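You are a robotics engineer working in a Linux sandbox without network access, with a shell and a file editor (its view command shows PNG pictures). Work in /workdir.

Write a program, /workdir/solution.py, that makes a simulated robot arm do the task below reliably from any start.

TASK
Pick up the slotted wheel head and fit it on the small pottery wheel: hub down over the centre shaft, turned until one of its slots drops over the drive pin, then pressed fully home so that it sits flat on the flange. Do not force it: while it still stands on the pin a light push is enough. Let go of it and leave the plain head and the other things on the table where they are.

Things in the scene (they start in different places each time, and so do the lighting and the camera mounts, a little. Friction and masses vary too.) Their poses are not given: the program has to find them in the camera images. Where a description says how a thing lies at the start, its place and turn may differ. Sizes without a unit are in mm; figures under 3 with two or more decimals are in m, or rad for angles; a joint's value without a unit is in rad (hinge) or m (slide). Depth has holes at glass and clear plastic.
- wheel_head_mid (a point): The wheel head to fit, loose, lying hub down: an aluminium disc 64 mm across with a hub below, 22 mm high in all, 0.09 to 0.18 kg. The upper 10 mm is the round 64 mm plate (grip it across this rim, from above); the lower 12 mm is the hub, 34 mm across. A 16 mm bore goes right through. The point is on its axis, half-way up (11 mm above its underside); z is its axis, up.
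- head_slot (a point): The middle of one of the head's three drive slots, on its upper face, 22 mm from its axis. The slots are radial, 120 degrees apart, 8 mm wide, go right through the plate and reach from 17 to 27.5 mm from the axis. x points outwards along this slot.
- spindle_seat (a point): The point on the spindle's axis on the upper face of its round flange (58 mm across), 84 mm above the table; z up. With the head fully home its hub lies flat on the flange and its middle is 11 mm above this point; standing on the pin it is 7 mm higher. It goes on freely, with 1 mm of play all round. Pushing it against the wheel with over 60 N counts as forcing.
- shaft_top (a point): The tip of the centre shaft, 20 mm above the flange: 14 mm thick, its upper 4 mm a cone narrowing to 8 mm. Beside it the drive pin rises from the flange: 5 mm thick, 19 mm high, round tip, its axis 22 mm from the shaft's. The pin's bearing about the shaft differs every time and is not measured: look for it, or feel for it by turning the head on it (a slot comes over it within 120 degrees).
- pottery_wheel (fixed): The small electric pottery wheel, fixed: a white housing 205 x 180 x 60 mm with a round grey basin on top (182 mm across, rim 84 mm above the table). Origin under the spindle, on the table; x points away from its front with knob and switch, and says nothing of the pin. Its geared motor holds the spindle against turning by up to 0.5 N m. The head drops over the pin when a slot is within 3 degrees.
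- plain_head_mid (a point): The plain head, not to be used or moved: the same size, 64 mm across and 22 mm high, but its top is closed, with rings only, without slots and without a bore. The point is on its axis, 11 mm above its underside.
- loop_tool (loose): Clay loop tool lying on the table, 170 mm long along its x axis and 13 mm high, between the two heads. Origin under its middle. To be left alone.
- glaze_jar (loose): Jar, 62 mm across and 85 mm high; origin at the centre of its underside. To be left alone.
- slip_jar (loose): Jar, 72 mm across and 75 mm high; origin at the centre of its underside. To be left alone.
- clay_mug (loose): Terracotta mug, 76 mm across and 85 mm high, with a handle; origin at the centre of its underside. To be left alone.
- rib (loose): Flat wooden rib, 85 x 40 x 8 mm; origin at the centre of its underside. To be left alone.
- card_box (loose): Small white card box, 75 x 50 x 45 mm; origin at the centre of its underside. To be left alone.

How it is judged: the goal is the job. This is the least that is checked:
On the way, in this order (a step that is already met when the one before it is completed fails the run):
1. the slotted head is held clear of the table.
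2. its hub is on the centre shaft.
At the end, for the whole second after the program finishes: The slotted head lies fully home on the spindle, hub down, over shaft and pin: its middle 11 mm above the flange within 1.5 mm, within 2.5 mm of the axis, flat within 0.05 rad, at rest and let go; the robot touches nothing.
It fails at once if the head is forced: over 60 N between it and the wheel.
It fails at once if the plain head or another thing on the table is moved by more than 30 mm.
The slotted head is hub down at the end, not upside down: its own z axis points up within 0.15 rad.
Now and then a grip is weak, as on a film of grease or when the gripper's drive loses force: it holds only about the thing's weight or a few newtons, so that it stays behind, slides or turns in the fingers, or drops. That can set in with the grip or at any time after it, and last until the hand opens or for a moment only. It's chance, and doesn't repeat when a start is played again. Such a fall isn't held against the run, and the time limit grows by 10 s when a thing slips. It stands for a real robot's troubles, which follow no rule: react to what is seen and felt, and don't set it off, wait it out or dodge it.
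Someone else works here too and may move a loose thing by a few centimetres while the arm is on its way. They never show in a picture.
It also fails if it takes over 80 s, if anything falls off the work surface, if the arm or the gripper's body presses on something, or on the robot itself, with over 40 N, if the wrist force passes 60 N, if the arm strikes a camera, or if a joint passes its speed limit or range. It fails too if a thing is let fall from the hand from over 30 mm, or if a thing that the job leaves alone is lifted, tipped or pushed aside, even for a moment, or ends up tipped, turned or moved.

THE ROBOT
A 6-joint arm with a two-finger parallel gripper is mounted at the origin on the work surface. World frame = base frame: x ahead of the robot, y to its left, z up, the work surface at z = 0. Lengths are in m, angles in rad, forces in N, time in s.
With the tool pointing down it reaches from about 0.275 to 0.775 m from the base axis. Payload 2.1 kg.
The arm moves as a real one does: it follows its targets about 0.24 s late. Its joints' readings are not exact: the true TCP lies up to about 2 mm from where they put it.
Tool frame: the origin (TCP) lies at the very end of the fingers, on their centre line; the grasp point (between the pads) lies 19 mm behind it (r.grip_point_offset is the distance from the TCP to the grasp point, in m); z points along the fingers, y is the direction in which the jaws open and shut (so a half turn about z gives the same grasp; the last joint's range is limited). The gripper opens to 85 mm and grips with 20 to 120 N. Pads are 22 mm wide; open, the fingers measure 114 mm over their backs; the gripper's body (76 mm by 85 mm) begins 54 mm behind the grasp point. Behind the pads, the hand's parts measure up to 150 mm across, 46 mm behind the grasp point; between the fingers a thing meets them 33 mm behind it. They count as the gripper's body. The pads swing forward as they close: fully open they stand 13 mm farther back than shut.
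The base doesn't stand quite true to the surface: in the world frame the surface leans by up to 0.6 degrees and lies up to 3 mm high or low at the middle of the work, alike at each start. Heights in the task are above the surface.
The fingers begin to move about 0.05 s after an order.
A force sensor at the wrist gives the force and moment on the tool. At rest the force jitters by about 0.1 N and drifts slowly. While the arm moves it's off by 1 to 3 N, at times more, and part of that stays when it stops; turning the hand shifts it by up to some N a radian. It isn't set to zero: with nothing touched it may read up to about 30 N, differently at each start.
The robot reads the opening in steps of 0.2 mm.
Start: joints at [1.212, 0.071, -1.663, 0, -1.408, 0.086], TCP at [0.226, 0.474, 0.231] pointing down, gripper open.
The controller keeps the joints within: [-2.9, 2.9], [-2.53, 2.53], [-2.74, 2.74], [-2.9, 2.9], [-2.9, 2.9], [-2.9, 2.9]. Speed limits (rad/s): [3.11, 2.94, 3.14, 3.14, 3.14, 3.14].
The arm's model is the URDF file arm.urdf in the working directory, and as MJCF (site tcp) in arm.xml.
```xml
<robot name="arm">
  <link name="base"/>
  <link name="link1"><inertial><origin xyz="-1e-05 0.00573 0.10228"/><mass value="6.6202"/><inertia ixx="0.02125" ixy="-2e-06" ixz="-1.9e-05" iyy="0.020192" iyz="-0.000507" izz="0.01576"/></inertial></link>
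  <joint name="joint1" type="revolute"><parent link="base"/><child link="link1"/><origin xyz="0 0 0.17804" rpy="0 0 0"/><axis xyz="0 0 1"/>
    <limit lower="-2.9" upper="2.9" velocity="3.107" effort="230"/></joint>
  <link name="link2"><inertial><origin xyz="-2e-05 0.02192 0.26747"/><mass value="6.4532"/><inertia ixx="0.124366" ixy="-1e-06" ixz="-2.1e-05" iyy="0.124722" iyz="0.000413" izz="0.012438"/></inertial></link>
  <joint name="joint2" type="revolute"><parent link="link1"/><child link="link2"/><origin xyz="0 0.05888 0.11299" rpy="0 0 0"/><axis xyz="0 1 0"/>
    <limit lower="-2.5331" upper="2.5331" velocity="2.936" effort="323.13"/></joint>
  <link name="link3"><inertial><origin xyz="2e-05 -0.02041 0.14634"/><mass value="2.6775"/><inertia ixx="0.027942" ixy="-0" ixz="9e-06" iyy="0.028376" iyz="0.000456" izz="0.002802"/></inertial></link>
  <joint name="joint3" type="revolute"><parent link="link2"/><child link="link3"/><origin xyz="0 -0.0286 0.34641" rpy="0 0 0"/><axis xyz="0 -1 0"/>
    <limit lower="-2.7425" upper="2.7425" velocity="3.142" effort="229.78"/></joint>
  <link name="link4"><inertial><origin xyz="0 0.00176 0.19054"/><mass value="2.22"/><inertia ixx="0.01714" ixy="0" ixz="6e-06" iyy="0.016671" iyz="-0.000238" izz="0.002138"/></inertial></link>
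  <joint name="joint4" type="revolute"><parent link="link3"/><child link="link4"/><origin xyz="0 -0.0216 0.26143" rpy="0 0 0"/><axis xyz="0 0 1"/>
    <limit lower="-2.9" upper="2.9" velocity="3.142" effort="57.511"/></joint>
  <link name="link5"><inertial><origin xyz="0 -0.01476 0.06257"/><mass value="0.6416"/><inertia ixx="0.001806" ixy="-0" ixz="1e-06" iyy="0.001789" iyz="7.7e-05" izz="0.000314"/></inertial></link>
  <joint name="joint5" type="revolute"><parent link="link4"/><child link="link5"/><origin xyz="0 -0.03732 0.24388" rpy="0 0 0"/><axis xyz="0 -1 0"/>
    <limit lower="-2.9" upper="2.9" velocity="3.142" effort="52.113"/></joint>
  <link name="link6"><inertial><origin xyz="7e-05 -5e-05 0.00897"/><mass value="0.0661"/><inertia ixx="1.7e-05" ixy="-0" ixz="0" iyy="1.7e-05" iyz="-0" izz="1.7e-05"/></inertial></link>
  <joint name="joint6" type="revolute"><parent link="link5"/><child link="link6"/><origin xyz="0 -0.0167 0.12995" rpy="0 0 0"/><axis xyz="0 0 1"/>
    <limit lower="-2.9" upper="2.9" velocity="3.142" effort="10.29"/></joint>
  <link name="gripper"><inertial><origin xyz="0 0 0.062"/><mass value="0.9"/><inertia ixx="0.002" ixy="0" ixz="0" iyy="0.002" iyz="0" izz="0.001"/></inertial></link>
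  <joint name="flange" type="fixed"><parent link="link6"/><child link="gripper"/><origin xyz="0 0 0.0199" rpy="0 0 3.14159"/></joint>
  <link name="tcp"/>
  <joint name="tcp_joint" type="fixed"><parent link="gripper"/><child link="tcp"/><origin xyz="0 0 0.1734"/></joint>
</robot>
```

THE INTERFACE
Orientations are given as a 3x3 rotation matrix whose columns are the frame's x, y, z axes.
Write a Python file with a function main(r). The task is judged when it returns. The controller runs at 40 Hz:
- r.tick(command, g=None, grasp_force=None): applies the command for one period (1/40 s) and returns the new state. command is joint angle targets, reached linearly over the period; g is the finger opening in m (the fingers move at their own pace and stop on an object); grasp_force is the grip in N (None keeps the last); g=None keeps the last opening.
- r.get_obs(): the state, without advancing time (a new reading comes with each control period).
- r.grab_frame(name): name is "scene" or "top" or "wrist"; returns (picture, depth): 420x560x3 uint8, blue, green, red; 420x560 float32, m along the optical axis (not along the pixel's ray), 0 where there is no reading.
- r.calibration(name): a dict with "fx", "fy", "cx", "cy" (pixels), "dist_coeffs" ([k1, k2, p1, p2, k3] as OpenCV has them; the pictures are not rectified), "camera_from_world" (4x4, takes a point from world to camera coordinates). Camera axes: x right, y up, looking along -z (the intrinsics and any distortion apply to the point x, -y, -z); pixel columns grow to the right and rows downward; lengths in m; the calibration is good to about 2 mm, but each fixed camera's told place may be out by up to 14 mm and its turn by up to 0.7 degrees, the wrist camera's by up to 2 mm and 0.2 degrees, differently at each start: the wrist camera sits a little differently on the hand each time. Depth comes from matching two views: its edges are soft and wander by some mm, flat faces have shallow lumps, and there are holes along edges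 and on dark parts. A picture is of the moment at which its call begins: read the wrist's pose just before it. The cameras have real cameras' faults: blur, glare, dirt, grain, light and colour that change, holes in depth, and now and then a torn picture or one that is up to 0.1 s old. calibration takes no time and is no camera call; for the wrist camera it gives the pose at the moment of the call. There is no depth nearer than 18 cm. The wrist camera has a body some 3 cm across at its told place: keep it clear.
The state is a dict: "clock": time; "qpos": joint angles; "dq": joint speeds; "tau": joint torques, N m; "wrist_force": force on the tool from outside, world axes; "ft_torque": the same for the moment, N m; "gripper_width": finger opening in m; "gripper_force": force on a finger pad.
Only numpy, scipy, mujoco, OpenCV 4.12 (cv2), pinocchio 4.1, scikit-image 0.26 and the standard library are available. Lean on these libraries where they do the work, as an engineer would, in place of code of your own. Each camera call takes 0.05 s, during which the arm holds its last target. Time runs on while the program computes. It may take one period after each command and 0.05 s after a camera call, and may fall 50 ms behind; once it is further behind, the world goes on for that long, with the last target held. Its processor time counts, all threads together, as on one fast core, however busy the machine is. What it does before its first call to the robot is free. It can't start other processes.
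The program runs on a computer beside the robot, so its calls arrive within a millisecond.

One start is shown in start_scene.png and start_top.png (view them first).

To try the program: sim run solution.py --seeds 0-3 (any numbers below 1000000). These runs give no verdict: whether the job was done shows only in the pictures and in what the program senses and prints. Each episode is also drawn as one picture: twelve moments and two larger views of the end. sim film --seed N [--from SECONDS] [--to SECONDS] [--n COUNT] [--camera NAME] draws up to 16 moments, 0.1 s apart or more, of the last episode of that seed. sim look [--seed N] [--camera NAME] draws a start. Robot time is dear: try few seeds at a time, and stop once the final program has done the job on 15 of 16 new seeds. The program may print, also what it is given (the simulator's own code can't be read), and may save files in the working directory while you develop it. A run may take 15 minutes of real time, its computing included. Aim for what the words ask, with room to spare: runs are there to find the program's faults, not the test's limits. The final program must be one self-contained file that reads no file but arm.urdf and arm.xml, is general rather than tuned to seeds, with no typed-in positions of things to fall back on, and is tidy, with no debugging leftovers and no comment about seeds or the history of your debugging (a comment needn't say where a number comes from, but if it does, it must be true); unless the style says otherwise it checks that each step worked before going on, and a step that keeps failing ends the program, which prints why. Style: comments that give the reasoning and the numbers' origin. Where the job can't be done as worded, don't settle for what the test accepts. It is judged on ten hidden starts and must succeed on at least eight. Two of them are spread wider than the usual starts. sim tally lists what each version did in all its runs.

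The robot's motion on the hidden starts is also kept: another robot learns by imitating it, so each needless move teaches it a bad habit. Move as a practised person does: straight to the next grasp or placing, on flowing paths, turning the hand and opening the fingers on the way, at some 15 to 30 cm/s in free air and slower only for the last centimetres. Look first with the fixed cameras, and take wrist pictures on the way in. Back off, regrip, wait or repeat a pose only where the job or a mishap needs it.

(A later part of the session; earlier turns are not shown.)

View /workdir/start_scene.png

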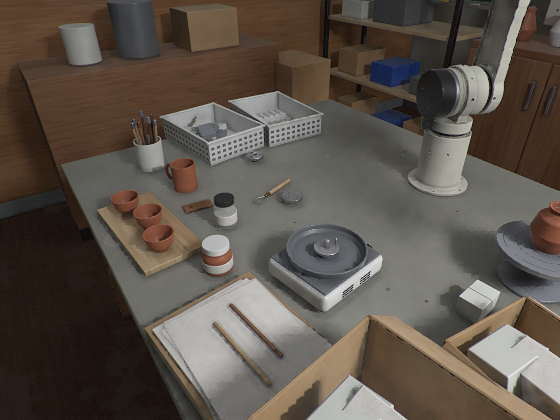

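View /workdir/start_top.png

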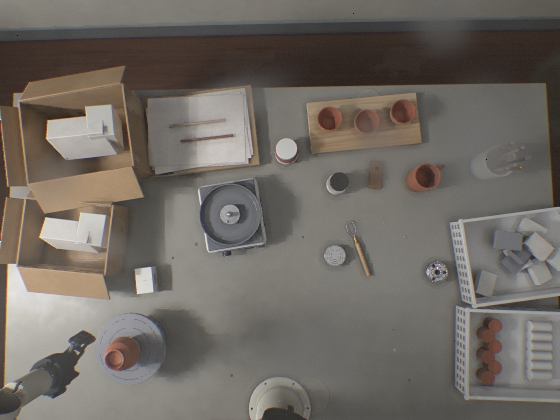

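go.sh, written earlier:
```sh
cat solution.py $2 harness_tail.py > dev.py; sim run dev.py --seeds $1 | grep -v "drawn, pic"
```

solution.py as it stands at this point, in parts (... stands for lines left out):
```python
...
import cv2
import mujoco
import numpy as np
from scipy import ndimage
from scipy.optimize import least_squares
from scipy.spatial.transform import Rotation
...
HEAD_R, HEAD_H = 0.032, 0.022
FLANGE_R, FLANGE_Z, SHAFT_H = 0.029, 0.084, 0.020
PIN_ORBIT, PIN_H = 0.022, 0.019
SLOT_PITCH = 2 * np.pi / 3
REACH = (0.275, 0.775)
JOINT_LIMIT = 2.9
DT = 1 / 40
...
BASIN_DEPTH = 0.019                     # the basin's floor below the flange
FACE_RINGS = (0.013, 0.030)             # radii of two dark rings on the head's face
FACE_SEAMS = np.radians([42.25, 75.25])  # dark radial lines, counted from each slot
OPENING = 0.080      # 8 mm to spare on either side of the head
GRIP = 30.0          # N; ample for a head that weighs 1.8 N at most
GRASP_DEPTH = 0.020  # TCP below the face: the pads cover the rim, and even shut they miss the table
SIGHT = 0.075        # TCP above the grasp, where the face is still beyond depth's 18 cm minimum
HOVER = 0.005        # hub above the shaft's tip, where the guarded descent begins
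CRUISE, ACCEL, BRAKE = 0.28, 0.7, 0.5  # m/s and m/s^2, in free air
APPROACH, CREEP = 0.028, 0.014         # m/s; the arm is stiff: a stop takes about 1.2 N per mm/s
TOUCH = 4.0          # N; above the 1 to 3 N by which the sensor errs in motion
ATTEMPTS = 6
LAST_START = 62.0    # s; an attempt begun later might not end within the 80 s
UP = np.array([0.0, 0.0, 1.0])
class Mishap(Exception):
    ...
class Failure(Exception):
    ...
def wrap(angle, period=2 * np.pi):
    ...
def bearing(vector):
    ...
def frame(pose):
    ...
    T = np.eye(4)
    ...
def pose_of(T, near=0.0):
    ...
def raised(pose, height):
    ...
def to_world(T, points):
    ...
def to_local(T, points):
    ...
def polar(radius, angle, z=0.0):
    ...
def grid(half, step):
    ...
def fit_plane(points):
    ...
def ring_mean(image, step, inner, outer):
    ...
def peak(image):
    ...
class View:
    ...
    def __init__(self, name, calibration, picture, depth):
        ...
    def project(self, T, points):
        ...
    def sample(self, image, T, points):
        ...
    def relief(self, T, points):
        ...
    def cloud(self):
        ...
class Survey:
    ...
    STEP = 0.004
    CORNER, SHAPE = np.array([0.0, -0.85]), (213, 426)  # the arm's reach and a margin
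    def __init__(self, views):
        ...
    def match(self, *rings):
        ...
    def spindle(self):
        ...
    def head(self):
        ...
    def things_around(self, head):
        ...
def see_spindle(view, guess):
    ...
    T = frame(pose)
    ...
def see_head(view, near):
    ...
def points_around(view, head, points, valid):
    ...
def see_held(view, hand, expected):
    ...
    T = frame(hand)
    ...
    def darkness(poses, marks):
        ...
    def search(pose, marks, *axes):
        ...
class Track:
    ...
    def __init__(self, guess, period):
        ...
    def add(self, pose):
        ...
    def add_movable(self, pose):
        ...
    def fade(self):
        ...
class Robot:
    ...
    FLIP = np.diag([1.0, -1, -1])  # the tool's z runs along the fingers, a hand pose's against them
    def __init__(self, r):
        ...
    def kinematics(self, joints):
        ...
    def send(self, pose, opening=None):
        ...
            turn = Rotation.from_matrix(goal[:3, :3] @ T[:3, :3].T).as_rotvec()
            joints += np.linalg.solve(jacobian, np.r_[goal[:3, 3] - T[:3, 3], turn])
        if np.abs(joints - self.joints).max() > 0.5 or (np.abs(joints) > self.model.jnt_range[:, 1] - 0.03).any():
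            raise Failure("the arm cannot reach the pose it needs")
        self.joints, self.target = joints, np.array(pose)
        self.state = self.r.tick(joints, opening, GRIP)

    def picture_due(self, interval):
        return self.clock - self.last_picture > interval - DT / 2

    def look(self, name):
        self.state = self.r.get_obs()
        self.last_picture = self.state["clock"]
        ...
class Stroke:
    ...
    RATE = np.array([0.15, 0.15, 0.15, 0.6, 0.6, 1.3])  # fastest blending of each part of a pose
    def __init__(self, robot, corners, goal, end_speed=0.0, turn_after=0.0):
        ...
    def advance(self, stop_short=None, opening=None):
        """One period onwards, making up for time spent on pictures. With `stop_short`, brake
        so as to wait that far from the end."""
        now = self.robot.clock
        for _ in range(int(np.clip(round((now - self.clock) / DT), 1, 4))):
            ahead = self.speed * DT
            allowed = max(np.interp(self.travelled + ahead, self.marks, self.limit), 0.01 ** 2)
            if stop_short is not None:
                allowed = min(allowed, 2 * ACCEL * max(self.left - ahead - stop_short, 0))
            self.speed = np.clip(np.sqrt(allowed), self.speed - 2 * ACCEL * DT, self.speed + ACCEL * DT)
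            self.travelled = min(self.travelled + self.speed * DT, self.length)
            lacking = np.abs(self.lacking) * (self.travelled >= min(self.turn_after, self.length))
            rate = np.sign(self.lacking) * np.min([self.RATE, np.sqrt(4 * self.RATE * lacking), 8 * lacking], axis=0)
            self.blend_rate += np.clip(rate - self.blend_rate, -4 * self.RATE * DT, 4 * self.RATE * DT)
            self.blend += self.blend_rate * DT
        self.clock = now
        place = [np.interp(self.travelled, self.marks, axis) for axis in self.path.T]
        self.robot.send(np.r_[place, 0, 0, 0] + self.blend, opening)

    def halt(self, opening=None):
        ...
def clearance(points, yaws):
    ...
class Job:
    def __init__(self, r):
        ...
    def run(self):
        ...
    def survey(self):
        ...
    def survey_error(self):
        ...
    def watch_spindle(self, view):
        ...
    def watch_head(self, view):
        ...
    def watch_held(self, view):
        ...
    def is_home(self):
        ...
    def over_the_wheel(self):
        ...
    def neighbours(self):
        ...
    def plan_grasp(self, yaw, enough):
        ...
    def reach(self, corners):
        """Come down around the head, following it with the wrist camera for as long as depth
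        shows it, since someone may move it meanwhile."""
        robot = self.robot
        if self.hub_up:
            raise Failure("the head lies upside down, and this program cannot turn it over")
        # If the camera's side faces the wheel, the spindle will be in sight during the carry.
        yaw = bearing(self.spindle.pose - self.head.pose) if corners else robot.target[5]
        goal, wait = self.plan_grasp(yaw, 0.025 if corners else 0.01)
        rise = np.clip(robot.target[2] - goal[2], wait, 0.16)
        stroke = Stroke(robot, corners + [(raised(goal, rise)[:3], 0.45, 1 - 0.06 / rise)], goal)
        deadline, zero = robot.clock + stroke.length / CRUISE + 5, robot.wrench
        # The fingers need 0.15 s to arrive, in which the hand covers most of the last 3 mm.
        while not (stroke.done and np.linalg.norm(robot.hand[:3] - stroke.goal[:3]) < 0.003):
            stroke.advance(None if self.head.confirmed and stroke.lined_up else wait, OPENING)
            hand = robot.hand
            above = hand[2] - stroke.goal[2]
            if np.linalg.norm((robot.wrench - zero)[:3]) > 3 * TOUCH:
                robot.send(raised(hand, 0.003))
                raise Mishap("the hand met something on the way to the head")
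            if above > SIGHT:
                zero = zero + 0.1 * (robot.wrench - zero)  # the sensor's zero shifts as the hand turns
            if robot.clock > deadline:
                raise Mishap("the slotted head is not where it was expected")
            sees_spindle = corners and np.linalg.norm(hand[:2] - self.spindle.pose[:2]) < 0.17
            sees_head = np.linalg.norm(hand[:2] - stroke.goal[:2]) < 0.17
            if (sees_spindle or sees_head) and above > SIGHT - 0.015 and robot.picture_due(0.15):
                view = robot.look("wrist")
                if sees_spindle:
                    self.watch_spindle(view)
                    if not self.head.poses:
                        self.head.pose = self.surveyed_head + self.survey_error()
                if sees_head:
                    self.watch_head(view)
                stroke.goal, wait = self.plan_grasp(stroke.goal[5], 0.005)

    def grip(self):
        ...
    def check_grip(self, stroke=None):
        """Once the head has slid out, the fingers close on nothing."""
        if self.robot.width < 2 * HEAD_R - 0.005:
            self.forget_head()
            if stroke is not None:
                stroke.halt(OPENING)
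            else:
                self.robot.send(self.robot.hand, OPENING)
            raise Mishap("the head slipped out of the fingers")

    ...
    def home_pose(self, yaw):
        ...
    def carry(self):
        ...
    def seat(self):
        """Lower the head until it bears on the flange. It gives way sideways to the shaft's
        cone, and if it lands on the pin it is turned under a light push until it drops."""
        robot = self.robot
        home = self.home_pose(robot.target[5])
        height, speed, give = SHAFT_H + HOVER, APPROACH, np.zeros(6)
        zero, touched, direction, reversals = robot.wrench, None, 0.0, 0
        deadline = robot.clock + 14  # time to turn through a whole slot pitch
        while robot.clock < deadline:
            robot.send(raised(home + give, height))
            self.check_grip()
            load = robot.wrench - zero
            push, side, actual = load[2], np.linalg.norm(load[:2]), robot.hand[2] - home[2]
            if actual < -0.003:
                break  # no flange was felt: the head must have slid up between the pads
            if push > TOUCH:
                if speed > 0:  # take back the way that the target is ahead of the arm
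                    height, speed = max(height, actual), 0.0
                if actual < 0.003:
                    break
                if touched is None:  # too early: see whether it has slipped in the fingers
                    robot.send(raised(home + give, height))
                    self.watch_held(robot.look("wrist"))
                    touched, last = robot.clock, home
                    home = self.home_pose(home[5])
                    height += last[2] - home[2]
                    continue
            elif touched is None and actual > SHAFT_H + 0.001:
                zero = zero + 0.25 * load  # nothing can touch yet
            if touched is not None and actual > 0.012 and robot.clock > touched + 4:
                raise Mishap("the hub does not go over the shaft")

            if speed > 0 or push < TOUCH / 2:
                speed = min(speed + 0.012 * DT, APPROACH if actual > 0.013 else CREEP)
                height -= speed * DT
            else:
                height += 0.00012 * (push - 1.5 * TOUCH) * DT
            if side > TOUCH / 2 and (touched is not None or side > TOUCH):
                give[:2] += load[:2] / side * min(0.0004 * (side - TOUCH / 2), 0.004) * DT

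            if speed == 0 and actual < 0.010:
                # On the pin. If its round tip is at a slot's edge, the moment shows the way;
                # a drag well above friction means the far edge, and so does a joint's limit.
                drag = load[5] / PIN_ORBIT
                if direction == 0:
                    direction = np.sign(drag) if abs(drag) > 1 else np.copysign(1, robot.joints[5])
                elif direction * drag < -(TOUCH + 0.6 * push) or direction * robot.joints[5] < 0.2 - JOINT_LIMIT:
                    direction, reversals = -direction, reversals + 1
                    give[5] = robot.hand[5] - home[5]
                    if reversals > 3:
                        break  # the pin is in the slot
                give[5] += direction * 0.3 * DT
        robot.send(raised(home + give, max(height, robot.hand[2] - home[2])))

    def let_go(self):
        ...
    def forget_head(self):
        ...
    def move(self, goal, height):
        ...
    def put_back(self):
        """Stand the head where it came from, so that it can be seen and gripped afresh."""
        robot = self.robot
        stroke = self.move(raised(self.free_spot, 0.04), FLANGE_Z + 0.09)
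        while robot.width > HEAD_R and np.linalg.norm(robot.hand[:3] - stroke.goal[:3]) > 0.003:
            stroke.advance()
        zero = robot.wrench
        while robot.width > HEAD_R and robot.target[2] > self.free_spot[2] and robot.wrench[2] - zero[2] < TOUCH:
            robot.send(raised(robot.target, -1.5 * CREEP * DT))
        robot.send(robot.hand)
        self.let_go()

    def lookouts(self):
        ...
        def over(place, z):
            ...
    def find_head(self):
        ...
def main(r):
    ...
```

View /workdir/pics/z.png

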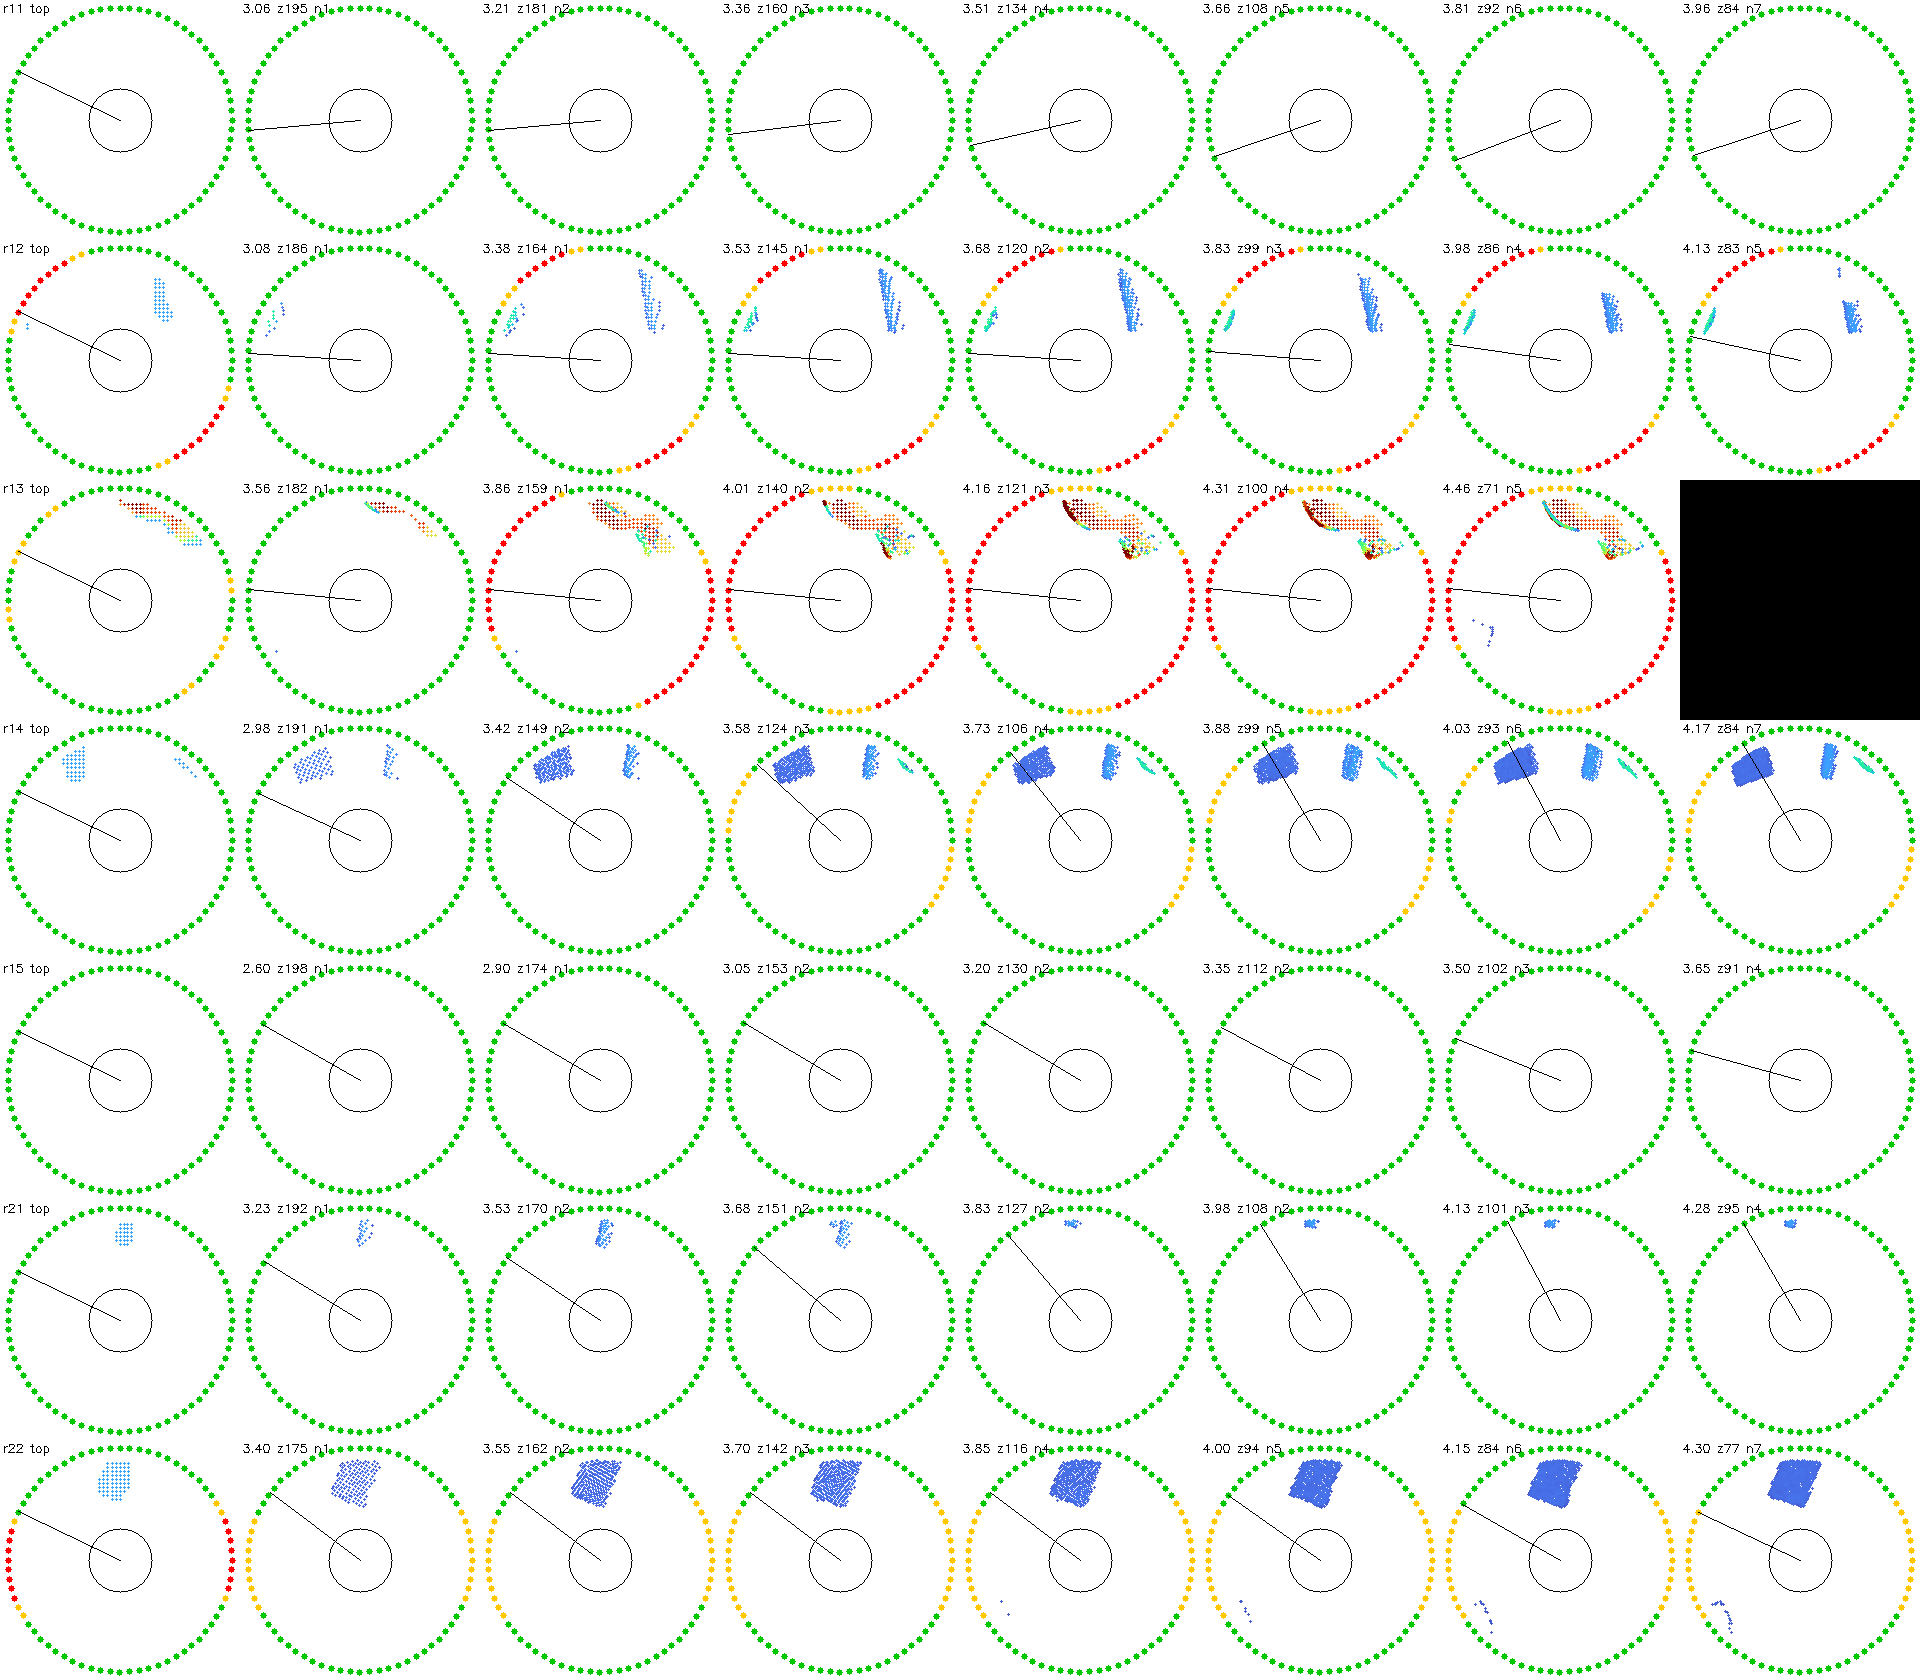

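```bash
cd /workdir; python3 - <<'E'
s=open('solution.py').read()
def rep(a,b):
    global s
    assert s.count(a)==1,(s.count(a),a)
    s=s.replace(a,b)
rep('''                stroke.goal, wait = self.plan_grasp(stroke.goal[5], 0.005)
''','''                # Once down among the neighbours the hand must not sweep about.
                committed = stroke.left < wait - 0.01
                goal, wait = self.plan_grasp(stroke.goal[5], 0.001 if committed else 0.006)
                change = np.abs(goal - stroke.goal)
                if committed and (change[:2].max() > 0.012 or change[5] > 0.25):
                    robot.stop()
                    raise Mishap("things have moved, so the grasp must be planned afresh")
                stroke.goal = goal
''')
rep('''                robot.send(raised(hand, 0.003))
''','''                robot.stop()
''')
rep('''                self.robot.send(self.robot.hand, OPENING)
''','''                self.robot.stop(OPENING)
''')
rep('''        robot.send(robot.hand)
''','''        robot.stop()
''')
rep('''    def picture_due(''','''    def stop(self, opening=None):
        """The arm trails its target by 0.24 s: to stop at once, aim at where it is now."""
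        self.send(self.hand, opening)

    def picture_due(''')
rep('''            rate = np.sign(self.lacking) * np.min([self.RATE, np.sqrt(4 * self.RATE * lacking), 8 * lacking], axis=0)
''','''            urgency = np.interp(self.left, [0.15, 0.5], [8, 2])  # 1/s; gentle while the end is far
            rate = np.sign(self.lacking) * np.min(
                [self.RATE, np.sqrt(4 * self.RATE * lacking), urgency * lacking], axis=0)
''')
open('solution.py','w').write(s)
E
cat > inj_bias.py <<'E'

_ss=see_spindle
_BIAS={}
def see_spindle(v,g):
    p=_ss(v,g)
    if p is not None: p=p+_BIAS['b']
    return p
_seat=Job.seat
def _seat2(self):
    rb=self.robot;snd=rb.send;z=rb.wrench;home=self.home_pose(rb.target[5]);n=[0]
    def send(p,o=None):
        snd(p,o);n[0]+=1;w=rb.wrench-z
        if n[0]%4==0 and n[0]>12: print(f'  {rb.clock:.2f} cmd',((p-home)*_S)[[0,1,2,5]].round(1),'at',((rb.hand-home)*_S)[[0,1,2,5]].round(1),w[:3].round(1),round(w[5]/.022,1))
    rb.send=send
    try: _seat(self)
    finally: del rb.send
Job.seat=_seat2
_init=Job.__init__
def _init2(self,r):
    _init(self,r);k=int(np.argmin([np.linalg.norm(self.surveyed_head[:2]-h) for h in ([.432,-.112],[.548,-.32],[.44,-.18],[.63,-.168])]))
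    _BIAS['b']=np.array([[0,0,0,0,0,.12],[0,0,0,0,0,-.15],[0,0,0,0,0,.6],[.002,-.0015,0,0,0,0]][k]);print('bias',_BIAS['b'])
Job.__init__=_init2
E
bash go.sh 5-6 inj_bias.py;bash go.sh 10-11 inj_bias.py
```

```text
seed 5: ran (10.62 s, 0.15 s of it while the program computed)
  peaks (forces smoothed over 0.04 s; joint_speed as a share of its limit): {'wrist_N': 22.04, 'joint_speed': 0.24}
  printed:
    bias [0.   0.   0.   0.   0.   0.12]
    4.20 reach head [ 434.4 -114.1   24.4    0.7    0.2  -31.7] n=5/6 up=False yaw=60
    4.40 grip held [ -0.    0.   18.6   0.    0.  -92.1] gf 26
    6.62 carry held [ -0.6  -0.2  18.6   0.    0.  -92.1] gf 24 sp [601.3 177.1  84.3   0.7   0.3 196.8] n=6/6 pins [196. 196. 195. 196. 192. 191. 199. 198. 197.] yaw=49
      7.03 cmd [ 0.2  0.1 14.5  0. ] at [ 0.6 -0.1 22.  -0.1] [-0.1  0.5  0.1] -0.4
      7.12 cmd [ 0.1  0.1 11.7  0. ] at [ 0.4 -0.  18.7 -0. ] [-1.3 -0.   0.8] -0.3
      7.22 cmd [0.1 0.  8.9 0. ] at [ 0.3  0.  15.7 -0. ] [-0.9  0.2  0.7] 0.3
      7.33 cmd [0.1 0.  6.1 0. ] at [ 0.2  0.1 12.8 -0. ] [-0.9  0.5  1. ] 0.3
      7.42 cmd [0.1 0.  4.7 0. ] at [ 0.2  0.1  9.9 -0. ] [-0.8 -0.   0.8] -0.5
      7.53 cmd [0.  0.  3.3 0. ] at [ 0.1  0.   7.5 -0. ] [-1.   0.4  0.7] -0.4
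      7.62 cmd [0.  0.  1.9 0. ] at [ 0.1  0.1  5.6 -0. ] [-0.8  0.3  0.5] -0.3
      7.72 cmd [0.  0.  0.5 0. ] at [ 0.1  0.1  4.1 -0. ] [-0.6  1.1  0.8] -0.6
      7.83 cmd [-0.  -0.  -0.9  0. ] at [0.1 0.1 2.6 0. ] [-1.1  0.8  1.1] -0.3
      7.92 cmd [-0.  -0.  -2.3  0. ] at [-0.   0.1  1.1  0. ] [-0.8  0.8  2.8] 0.2
      8.03 cmd [-0.  -0.  -3.7  0. ] at [ 0.2  0.2 -0.   0. ] [-0.7  1.2  4.2] -0.1
    8.05 seat held [ -0.6  -0.2  18.6   0.    0.  -92.1] gf 24 rel [ 0.2  0.2 -0.4 -0.  -0.   0. ]
    9.32 find_head head [602.  178.2 106.4   0.6   0.4 -47.6] n=2/3 up=False yaw=49 rel [-0.6 -0.8 22.1] dspin -4.4
    9.3 s: the head is home
    saved 23
seed 6: ran (12.32 s)
  peaks (forces smoothed over 0.04 s; joint_speed as a share of its limit): {'wrist_N': 14.06, 'joint_speed': 0.26}
  printed:
    bias [ 0.    0.    0.    0.    0.   -0.15]
    4.58 reach head [ 547.1 -311.    26.8    0.9    0.2   37.2] n=4/5 up=False yaw=87
    4.78 grip held [  0.2   0.   18.5  -0.    0.  -49.7] gf 30
    7.28 carry held [ -0.6  -0.2  18.5  -0.    0.  -50.3] gf 33 sp [572.9 120.2  87.7   0.9   0.3 156.6] n=5/6 pins [156. 159. 155. 156. 155. 153. 159. 159. 156.] yaw=87
      7.67 cmd [ 0.2  0.1 14.5  0. ] at [ 0.6 -0.6 21.8 -0.1] [ 0.3  0.2 -0.1] 1.0
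      7.78 cmd [ 0.2  0.1 11.7  0. ] at [ 0.5 -0.3 18.7 -0. ] [-0.1  0.   0.1] 0.5
      7.88 cmd [0.1 0.  8.9 0. ] at [ 0.4 -0.1 15.7 -0. ] [-0.3  0.2  0.7] 0.5
      7.97 cmd [0.1 0.  6.1 0. ] at [ 0.3 -0.  12.8 -0. ] [-0.5 -0.2  0.1] 0.5
      8.07 cmd [0.1 0.  4.7 0. ] at [ 0.2  0.   9.9 -0. ] [-0.5 -0.6 -0.2] 0.1
      8.18 cmd [0.1 0.  3.3 0. ] at [ 0.1  0.   7.5 -0. ] [-0.  -0.3  0.2] 0.2
      8.28 cmd [0.  0.  1.9 0. ] at [ 0.  -0.1  5.7 -0. ] [-0.9 -2.   2.6] 2.6
      8.43 cmd [-0.1  0.2  5.3  0.4] at [-0.1 -0.4  4.2  0.1] [-1.2 -6.2  3.5] 14.3
      8.53 cmd [-0.1 -0.   5.3  2.1] at [-0.1 -0.4  4.2  0.2] [-0.6 -5.5  3.7] 11.4
      8.62 cmd [-0.1 -0.1  5.3  3.9] at [-0.1 -0.3  4.2  0.9] [-0.1 -3.2  2.6] 6.4
      8.72 cmd [-0.1 -0.1  5.2  4.7] at [-0.1 -0.2  4.2  2.1] [-0.6 -1.8  1.1] 2.9
      8.82 cmd [-0.1 -0.1  5.1  4.7] at [-0.2  0.   4.5  3.2] [-0.5 -0.2  0.1] 1.0
      8.93 cmd [-0.1 -0.2  4.9  4.7] at [-0.1  0.1  4.7  4. ] [-0.6  0.   0. ] 1.0
      9.03 cmd [-0.1 -0.2  4.5  4.7] at [-0.1  0.1  4.8  4.4] [0.  0.4 0.3] 1.6
      9.12 cmd [-0.1 -0.2  4.   4.7] at [-0.1  0.1  4.8  4.6] [-0.1  0.2 -0.1] 1.7
      9.22 cmd [-0.1 -0.2  3.4  4.7] at [-0.1  0.1  4.8  4.7] [-0.1 -0.2 -0.1] 1.3
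      9.32 cmd [-0.2 -0.2  2.6  4.7] at [-0.1  0.1  4.6  4.7] [ 0.1 -0.2 -0.2] 1.0
      9.43 cmd [-0.2 -0.2  1.8  4.7] at [-0.   0.1  4.2  4.7] [ 0.1 -0.4 -0.2] 1.3
      9.53 cmd [-0.2 -0.2  0.8  4.7] at [-0.1  0.1  3.3  4.7] [-0.3 -0.2 -0.3] 1.3
      9.62 cmd [-0.2 -0.2 -0.3  4.7] at [-0.2  0.1  2.2  4.7] [-0.2 -0.2  0.1] 0.9
      9.72 cmd [-0.2 -0.2 -1.5  4.7] at [-0.2  0.   1.1  4.7] [-0.5  0.1 -0.3] 1.3
      9.82 cmd [-0.2 -0.2 -2.8  4.7] at [-0.2  0.   0.1  4.7] [-1.8  0.3  9. ] 1.4
    9.85 seat held [ -0.8  -0.3  18.5  -0.    0.  -50.3] gf 34 rel [-0.  -0.2  0.1 -0.  -0.   4.7]
    11.03 find_head head [573.1 120.3 109.5   0.8   0.4  41. ] n=2/2 up=False yaw=92 rel [ 0.1  0.  21.9] dspin 4.4
    11.0 s: the head is home
    saved 24
2 run
seed 10: ran (13.9 s)
  peaks (forces smoothed over 0.04 s; joint_speed as a share of its limit): {'wrist_N': 18.66, 'joint_speed': 0.18}
  printed:
    bias [0.  0.  0.  0.  0.  0.6]
    4.22 reach head [ 440.  -179.4   24.5    0.9    0.1   -1.4] n=2/2 up=False yaw=58
    4.42 grip held [  0.1   0.   18.7   0.    0.  -59.4] gf 29
    6.58 carry held [ -0.3   1.6  18.7   0.    0.  -59.7] gf 33 sp [613.  103.7  84.3   0.6   0.3 379.5] n=5/6 pins [382. 380. 379. 382. 381. 376. 376. 379. 374.] yaw=79
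      6.97 cmd [ 0.1  0.1 14.5  0. ] at [ 0.4 -0.3 22.4  0. ] [ 0.6 -0.5  1.2] -0.0
      7.08 cmd [ 0.1  0.1 11.7  0. ] at [ 0.3 -0.1 19.   0. ] [ 1.1 -0.3  0.7] 0.0
      7.17 cmd [0.1 0.  8.9 0. ] at [ 0.3  0.  15.9 -0. ] [ 0.6 -0.4  0.6] 0.2
      7.28 cmd [0.1 0.  6.1 0. ] at [ 0.2  0.1 12.8 -0. ] [ 0.5 -1.2  1.3] -0.5
      7.38 cmd [0.  0.  4.7 0. ] at [ 0.1  0.1 10.  -0. ] [ 0.2 -0.1  1.2] -0.5
      7.47 cmd [0.  0.  3.3 0. ] at [ 0.   0.1  7.5 -0. ] [0.6 0.1 1. ] 0.2
      7.62 cmd [ 0.1  0.   7.  -0.4] at [0.5 0.1 6.5 0. ] [-1.5 -0.4 11.5] -1.2
      7.72 cmd [ 0.1  0.   7.1 -2.1] at [ 0.5  0.1  6.5 -0.1] [-0.2  0.3 11.6] 0.5
      7.83 cmd [ 0.1  0.   7.1 -3.9] at [ 0.5  0.2  6.6 -0.8] [ 1.1  1.7 10.2] 1.9
      7.92 cmd [ 0.1  0.   7.1 -5.6] at [ 0.5  0.3  6.7 -2. ] [1.1 0.8 9.3] 1.5
      8.03 cmd [ 0.1  0.   7.2 -7.3] at [ 0.5  0.3  6.7 -3.5] [1.1 0.8 8.2] 1.3
      8.12 cmd [ 0.1  0.   7.2 -9. ] at [ 0.5  0.3  6.7 -5.1] [1.  2.6 8.9] 1.0
      8.22 cmd [  0.1   0.1   7.2 -10.7] at [ 0.5  0.2  6.7 -6.7] [0.1 1.5 8.4] 0.1
      8.32 cmd [  0.1   0.1   7.2 -12.5] at [ 0.5  0.2  6.7 -8.4] [0.8 1.5 8.9] -0.2
      8.43 cmd [  0.1   0.1   7.2 -14.2] at [  0.4   0.2   6.7 -10.1] [0.7 1.2 8.4] -0.5
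      8.53 cmd [  0.1   0.1   7.2 -15.9] at [  0.4   0.2   6.7 -11.8] [0.9 0.8 7.7] -0.8
      8.62 cmd [  0.1   0.1   7.3 -17.6] at [  0.4   0.2   6.7 -13.6] [0.8 1.3 8.9] -1.5
      8.72 cmd [  0.1   0.1   7.3 -19.3] at [  0.4   0.2   6.7 -15.3] [0.8 1.2 7.5] -1.6
      8.82 cmd [  0.1   0.1   7.3 -21.1] at [  0.4   0.2   6.7 -17. ] [0.7 1.2 6.7] -2.9
      8.93 cmd [  0.1   0.1   7.3 -22.8] at [  0.3   0.2   6.7 -18.7] [0.8 1.5 7. ] -2.9
      9.03 cmd [  0.1   0.1   7.3 -24.5] at [  0.2   0.2   6.7 -20.4] [1.1 1.  7.4] -3.1
      9.12 cmd [  0.1   0.1   7.2 -26.2] at [  0.1   0.2   6.8 -22.2] [1.2 0.5 5.9] -4.2
      9.22 cmd [  0.1   0.1   7.2 -27.9] at [  0.    0.1   6.8 -23.9] [ 0.9 -0.3  4.7] -4.6
      9.32 cmd [  0.1   0.1   7.2 -29.2] at [ -0.1   0.1   6.7 -25.6] [ 0.6 -1.2  2.8] -5.9
      9.43 cmd [  0.1   0.1   7.1 -29.2] at [ -0.1   0.1   6.7 -27.2] [ 0.4 -1.2  2.4] -6.5
      9.53 cmd [  0.1   0.1   6.9 -29.2] at [ -0.2   0.1   6.7 -28.2] [ 0.5 -0.3  1.4] -6.7
      9.62 cmd [  0.1   0.1   6.5 -29.2] at [ -0.2   0.1   6.7 -28.7] [0.2 0.1 1.2] -7.2
      9.72 cmd [  0.1   0.1   6.1 -29.2] at [ -0.2   0.1   6.7 -29. ] [ 0.6 -0.2  1.4] -7.4
      9.82 cmd [  0.1   0.1   5.5 -29.2] at [ -0.1   0.1   6.7 -29.1] [ 0.1 -0.2  1.3] -7.6
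      9.93 cmd [  0.    0.    4.8 -29.2] at [  0.2   0.2   6.7 -29.2] [ 0.1 -0.2  1.4] -7.5
      10.03 cmd [  0.    0.    3.9 -29.2] at [  0.4   0.2   6.5 -29.2] [ 0.2 -0.3  1.6] -7.8
      10.12 cmd [  0.    0.    3.  -29.2] at [  0.4   0.    5.7 -29.2] [-0.1 -1.9  3.7] -9.1
      10.22 cmd [  0.   -0.    1.9 -29.2] at [  0.2  -0.3   4.7 -29.3] [-0.2 -4.8  4. ] -11.2
      10.32 cmd [  0.   -0.1   4.4 -29.7] at [  0.   -0.5   3.4 -29.3] [ 0.4 -4.7  2. ] -11.0
      10.43 cmd [  0.   -0.2   4.2 -29.7] at [ -0.1  -0.5   3.  -29.4] [ 0.1 -3.6  1. ] -10.6
      10.53 cmd [  0.   -0.2   4.  -29.7] at [ -0.1  -0.5   3.  -29.5] [ 0.1 -3.   0.8] -9.8
      10.62 cmd [ -0.   -0.3   3.6 -29.7] at [ -0.2  -0.5   3.  -29.6] [ 0.5 -2.6  0.8] -9.2
      10.72 cmd [ -0.   -0.3   3.1 -29.7] at [ -0.2  -0.5   3.  -29.6] [ 0.5 -2.3  1. ] -9.2
      10.82 cmd [ -0.   -0.3   2.5 -29.7] at [ -0.2  -0.5   3.  -29.6] [ 0.5 -2.5  1.1] -9.4
      10.93 cmd [ -0.   -0.3   1.8 -29.7] at [ -0.2  -0.5   3.  -29.7] [ 0.4 -2.5  1.2] -9.5
      11.03 cmd [ -0.   -0.3   0.9 -29.7] at [ -0.   -0.4   3.  -29.7] [-1.2 -3.2  1.1] -10.8
      11.12 cmd [ -0.1  -0.4  -0.1 -29.7] at [  0.2  -0.4   2.8 -29.7] [-0.8 -4.8  2.5] -12.3
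      11.22 cmd [ -0.1  -0.5  -1.2 -29.7] at [  0.3  -0.4   2.1 -29.7] [-0.3 -5.6  2.3] -12.7
      11.32 cmd [ -0.2  -0.7  -2.4 -29.7] at [  0.2  -0.4   1.  -29.7] [-0.5 -6.1  2.6] -12.7
      11.43 cmd [ -0.1  -0.8   0.3 -29.7] at [  0.2  -0.4   0.2 -29.7] [-2.2 -5.8 13.7] -12.9
    11.43 seat held [ -0.3   1.6  18.7   0.    0.  -59.7] gf 34 rel [  0.2  -0.4   0.2  -0.1  -0.  -29.7]
    12.60 find_head head [613.5 104.5 106.4   0.8   0.3 -10.4] n=2/2 up=False yaw=50 rel [ 0.5  0.6 22.1] dspin -29.8
    12.6 s: the head is home
    saved 26
seed 11: ran (11.65 s)
  peaks (forces smoothed over 0.04 s; joint_speed as a share of its limit): {'wrist_N': 16.01, 'joint_speed': 0.39}
  printed:
    bias [ 0.002  -0.0015  0.      0.      0.      0.    ]
    4.12 reach head [ 629.6 -167.9   23.4    0.5    0.2  -11.9] n=4/5 up=False yaw=107
    4.33 grip held [   0.2    0.    18.5   -0.     0.  -119.2] gf 29
    6.50 carry held [  -1.    -0.2   18.5   -0.     0.  -119.5] gf 33 sp [534.9 136.1  85.7   0.4   0.3 210.7] n=6/7 pins [212. 212. 212. 212. 207. 204. 204. 212. 211. 210. 209.] yaw=90
      6.90 cmd [ 0.1  0.1 14.5  0. ] at [ 0.4 -0.3 21.4  0. ] [ 1.6 -0.3  1.4] -0.4
      7.00 cmd [ 0.1  0.1 11.7  0. ] at [ 0.3 -0.1 18.4  0. ] [1.  0.4 1.2] -0.2
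      7.10 cmd [ 0.1  0.1 16.3  0. ] at [-0.4  0.1 15.6 -0. ] [-4.9  1.9  3.3] -0.2
      7.25 cmd [ 0.   0.1 16.2  0. ] at [-0.9  0.3 13.3 -0. ] [-3.1  2.5  1.3] -0.4
      7.35 cmd [-0.1  0.2 16.1  0. ] at [-0.9  0.3 13.6 -0. ] [-2.7  2.3 -0.1] -0.3
      7.45 cmd [-0.2  0.2 15.8  0. ] at [-0.8  0.4 14.6 -0. ] [-3.6  2.2  0.5] -0.3
      7.55 cmd [-0.3  0.3 15.4  0. ] at [-0.7  0.4 15.2 -0. ] [-4.1  2.2  0.4] -0.5
      7.65 cmd [-0.4  0.3 14.9  0. ] at [-0.6  0.4 15.3 -0. ] [-3.9  2.   0.3] -0.0
      7.75 cmd [-0.6  0.3 14.2  0. ] at [-0.6  0.4 15.3 -0. ] [-3.8  1.8  0.3] -0.3
      7.85 cmd [-0.7  0.4 13.5  0. ] at [-0.6  0.4 15.3 -0. ] [-4.3  1.5  1.2] -0.5
      7.95 cmd [-0.9  0.4 12.6  0. ] at [-0.6  0.5 15.  -0. ] [-4.8  2.   2. ] -0.4
      8.05 cmd [-1.   0.4 11.6  0. ] at [-0.7  0.6 14.5 -0. ] [-4.7  1.4  1.9] -0.0
      8.15 cmd [-1.2  0.4 10.4  0. ] at [-0.7  0.6 14.  -0. ] [-3.8  1.6  1.8] -0.9
      8.25 cmd [-1.3  0.5  9.2  0. ] at [-0.7  0.7 13.1 -0. ] [-4.   1.4  1.9] -0.3
      8.35 cmd [-1.4  0.5  7.8  0. ] at [-0.8  0.7 12.  -0. ] [-3.7  1.2  1.6] -0.4
      8.45 cmd [-1.6  0.5  6.4  0. ] at [-0.9  0.6 10.6 -0. ] [-3.6  1.5  1.7] -0.0
      8.55 cmd [-1.7  0.5  5.   0. ] at [-1.   0.6  8.9 -0. ] [-2.   1.2  1.4] -0.2
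      8.65 cmd [-1.7  0.5  3.6  0. ] at [-1.1  0.5  7.3 -0. ] [-1.2  1.5  1.6] -0.3
      8.75 cmd [-1.7  0.5  2.2  0. ] at [-1.2  0.5  5.8 -0. ] [-1.2  2.   2.3] -1.2
      8.85 cmd [-1.8  0.5  0.8  0. ] at [-1.3  0.7  4.5 -0. ] [-1.6  4.4  4.7] -5.6
      8.95 cmd [-1.9  0.6 -0.6  0. ] at [-1.5  0.8  2.9  0. ] [-1.8  4.2  2.4] -5.5
      9.05 cmd [-1.9  0.7 -2.   0. ] at [-1.7  0.7  1.3  0. ] [-2.1  4.1  2.4] -5.2
      9.15 cmd [-2.   0.7 -3.4  0. ] at [-1.8  0.8  0.1  0. ] [-3.2  3.9 14.2] -5.3
    9.18 seat held [  -1.    -0.2   18.5   -0.     0.  -119.5] gf 35 rel [-1.8  0.8  0.  -0.   0.   0. ]
    10.35 find_head head [533.5 138.1 107.9   0.4   0.4 -27.8] n=2/2 up=False yaw=90 rel [ 0.3 -2.4 22.2] dspin 1.5
    10.3 s: the head is home
    saved 25
2 run
```

```bash
cd /workdir; python3 - <<'E'
s=open('solution.py').read()
a='''                give[5] += direction * 0.3 * DT
'''
assert a in s
s=s.replace(a,a+'''                zero = zero + 0.06 * load * [1, 1, 0, 0, 0, 1]  # turning shifts the sensor's zero
''')
open('solution.py','w').write(s)
E
cat > inj_drop.py <<'E'

_WHEN=eval(open('when.txt').read())
_init=Job.__init__
def _init2(self,r):
    _init(self,r);k=int(np.argmin([np.linalg.norm(self.surveyed_head[:2]-h) for h in ([.432,-.112],[.548,-.32],[.532,-.336],[.456,-.17])]))
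    kind,val=_WHEN[k];print('drop',kind,val);tick=r.tick;st={'t':None,'z0':None,'g':.08}
    def t2(q,g=None,f=None):
        h=self.robot.hand;now=self.robot.clock
        if g is not None: st['g']=g
        if st['t'] is None and self.held is not None:
            dist=np.linalg.norm(h[:2]-self.spindle.pose[:2])
            if (kind=='z' and h[2]>val) or (kind=='d' and dist<val) or (kind=='h' and dist<.01 and h[2]<self.spindle.pose[2]+val): st['t']=now;print('let go at',now,(h*_S).round())
        if st['t'] is not None and now-st['t']<.25:
            o=dict(tick(q,.07,f))
            if now-st['t']>.12: o['gripper_width']=.055
            return o
        return tick(q,st['g'],f)
    r.tick=t2
Job.__init__=_init2
E
echo "[('z',.012),('d',.25),('d',.09),('d',.04)]" > when.txt; bash go.sh 5-8 inj_drop.py
```

```text
seed 5: ran (13.02 s, 0.07 s of it while the program computed)
  peaks (forces smoothed over 0.04 s; joint_speed as a share of its limit): {'wrist_N': 20.52, 'joint_speed': 0.32}
  printed:
    drop z 0.012
    4.07 reach head [ 434.6 -114.1   24.5    0.7    0.1  -30.6] n=4/5 up=False yaw=60
    4.27 grip held [  0.    0.   18.7   0.    0.  -91. ] gf 27
    let go at 4.6667 [ 433. -114.   20.    1.    0.   60.]
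    4.99 carry  sp [600.9 176.3  84.5   0.8   0.5 187.4] n=5/2 pins [188. 189. 188. 188. 184.] yaw=49
    5.0 s: the head slipped out of the fingers
    5.47 find_head head [ 435.4 -116.9   25.8    0.7    0.2  -31.6] n=3/3 up=False yaw=49 rel [200.9 269.1 -63.5] dspin 21.0
    5.5 s: the head is not home
    6.77 reach head [ 435.4 -118.1   24.5    0.7    0.2  -31.3] n=6/8 up=False yaw=49
    6.97 grip held [ -0.2   0.   18.7   0.    0.  -79.8] gf 28
    9.14 carry held [ -0.7  -0.2  18.7   0.    0.  -80.4] gf 33 sp [601.6 176.6  84.4   0.7   0.4 189.2] n=6/6 pins [188. 189. 188. 188. 184. 192. 190. 189. 197.] yaw=29
    10.54 seat held [ -0.7  -0.2  18.7   0.    0.  -80.4] gf 34 rel [ 0.1  0.   0.2 -0.  -0.   0. ]
    11.72 find_head head [602.6 177.2 106.3   0.5   0.3 -50.1] n=2/2 up=False yaw=30 rel [-0.9 -0.4 21.9] dspin 0.7
    11.7 s: the head is home
    saved 27
seed 6: ran (15.52 s, 0.07 s of it while the program computed)
  peaks (forces smoothed over 0.04 s; joint_speed as a share of its limit): {'wrist_N': 16.09, 'joint_speed': 0.26}
  printed:
    drop d 0.25
    4.64 reach head [ 547.2 -311.1   26.7    0.9    0.1   37.1] n=3/3 up=False yaw=87
    4.84 grip held [  0.3   0.   18.6  -0.    0.  -49.8] gf 30
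    let go at 6.2917 [ 560. -123.  155.    0.    1.   95.]
    6.67 carry  sp [573.  120.1  87.7   0.4   0.6 164.6] n=4/2 pins [164. 167. 165. 166. 163. 162.] yaw=95
    6.7 s: the head slipped out of the fingers
    8.09 find_head head [560.8 -69.9  26.1   0.8   0.6  45. ] n=3/3 up=False yaw=95 rel [-39.1 185.7 -63.5] dspin 0.4
    8.1 s: the head is not home
    9.72 reach head [561.  -69.9  26.1   0.7   0.5  45.7] n=10/10 up=False yaw=95
    9.92 grip held [  0.1   0.   18.7  -0.    0.  -49.4] gf 29
    11.64 carry held [  0.1  -0.3  18.7  -0.    0.  -49.1] gf 33 sp [573.  120.3  87.7   0.8   0.6 165.1] n=6/6 pins [164. 167. 165. 166. 163. 162. 170. 167. 166. 166.] yaw=94
    13.04 seat held [  0.1  -0.3  18.7  -0.    0.  -49.1] gf 34 rel [ 0.1  0.   0.1 -0.  -0.   0. ]
    14.22 find_head head [572.8 120.8 110.2   0.7   0.4  45.4] n=2/2 up=False yaw=94 rel [ 0.6 -0.2 22.5] dspin 0.3
    14.2 s: the head is home
    saved 28
seed 7: ran (17.87 s, 0.05 s of it while the program computed)
  peaks (forces smoothed over 0.04 s; joint_speed as a share of its limit): {'wrist_N': 13.68, 'joint_speed': 0.47}
  printed:
    drop d 0.09
    4.78 reach head [ 528.7 -332.3   24.1    0.7    0.3  -35.7] n=4/5 up=False yaw=105
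    4.97 grip held [   0.4    0.    18.7   -0.1    0.  -140.8] gf 30
    let go at 7.3 [575.  99. 159.   0.   1.  56.]
    7.55 carry  sp [581.5 185.7  84.2   0.4   0.5 274.1] n=3/4 pins [276. 275. 272. 276. 275. 274. 272. 272.] yaw=56
    7.5 s: the head slipped out of the fingers
    16.57 find_head head [ 509.5 -190.3   22.2    0.4    0.5    0. ] n=0/0 up=False yaw=64 rel [369.3 -98.4 -66. ] dspin -34.1
    Stopped: the slotted head cannot be found.
    saved 29
seed 8: ran (17.45 s, 0.05 s of it while the program computed)
  peaks (forces smoothed over 0.04 s; joint_speed as a share of its limit): {'wrist_N': 15.76, 'joint_speed': 0.5}; upsets: ['wheel_head was moved 16 mm at 3.1 s']
  printed:
    drop d 0.04
    3.60 reach head [ 455.7 -171.1   26.8    0.4    0.3  -52.8] n=2/5 up=False yaw=75
    3.6 s: things have moved, so the grasp must be planned afresh
    4.15 find_head head [ 455.7 -171.2   26.6    0.5    0.3  -52.4] n=3/3 up=False yaw=75 rel [-122.4  359.3  -64.9] dspin 40.9
    4.2 s: the head is not home
    5.22 reach head [ 455.5 -171.2   26.7    0.5    0.3  -52.5] n=6/6 up=False yaw=75
    5.42 grip held [   0.     0.    18.6   -0.     0.  -127.2] gf 29
    let go at 7.475 [544. 161. 159.  -0.  -0.  35.]
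    7.70 carry  sp [551.3 198.3  87.    0.6   0.4 148. ] n=5/6 pins [148. 146. 148. 148. 146. 144. 152. 150. 150. 148.] yaw=35
    7.7 s: the head slipped out of the fingers
    16.15 find_head head [ 511.3 -393.7   25.     0.6    0.4    0. ] n=0/0 up=False yaw=64 rel [-280.6  522.2  -66.6] dspin -28.0
    Stopped: the slotted head cannot be found.
    saved 30
4 run
```

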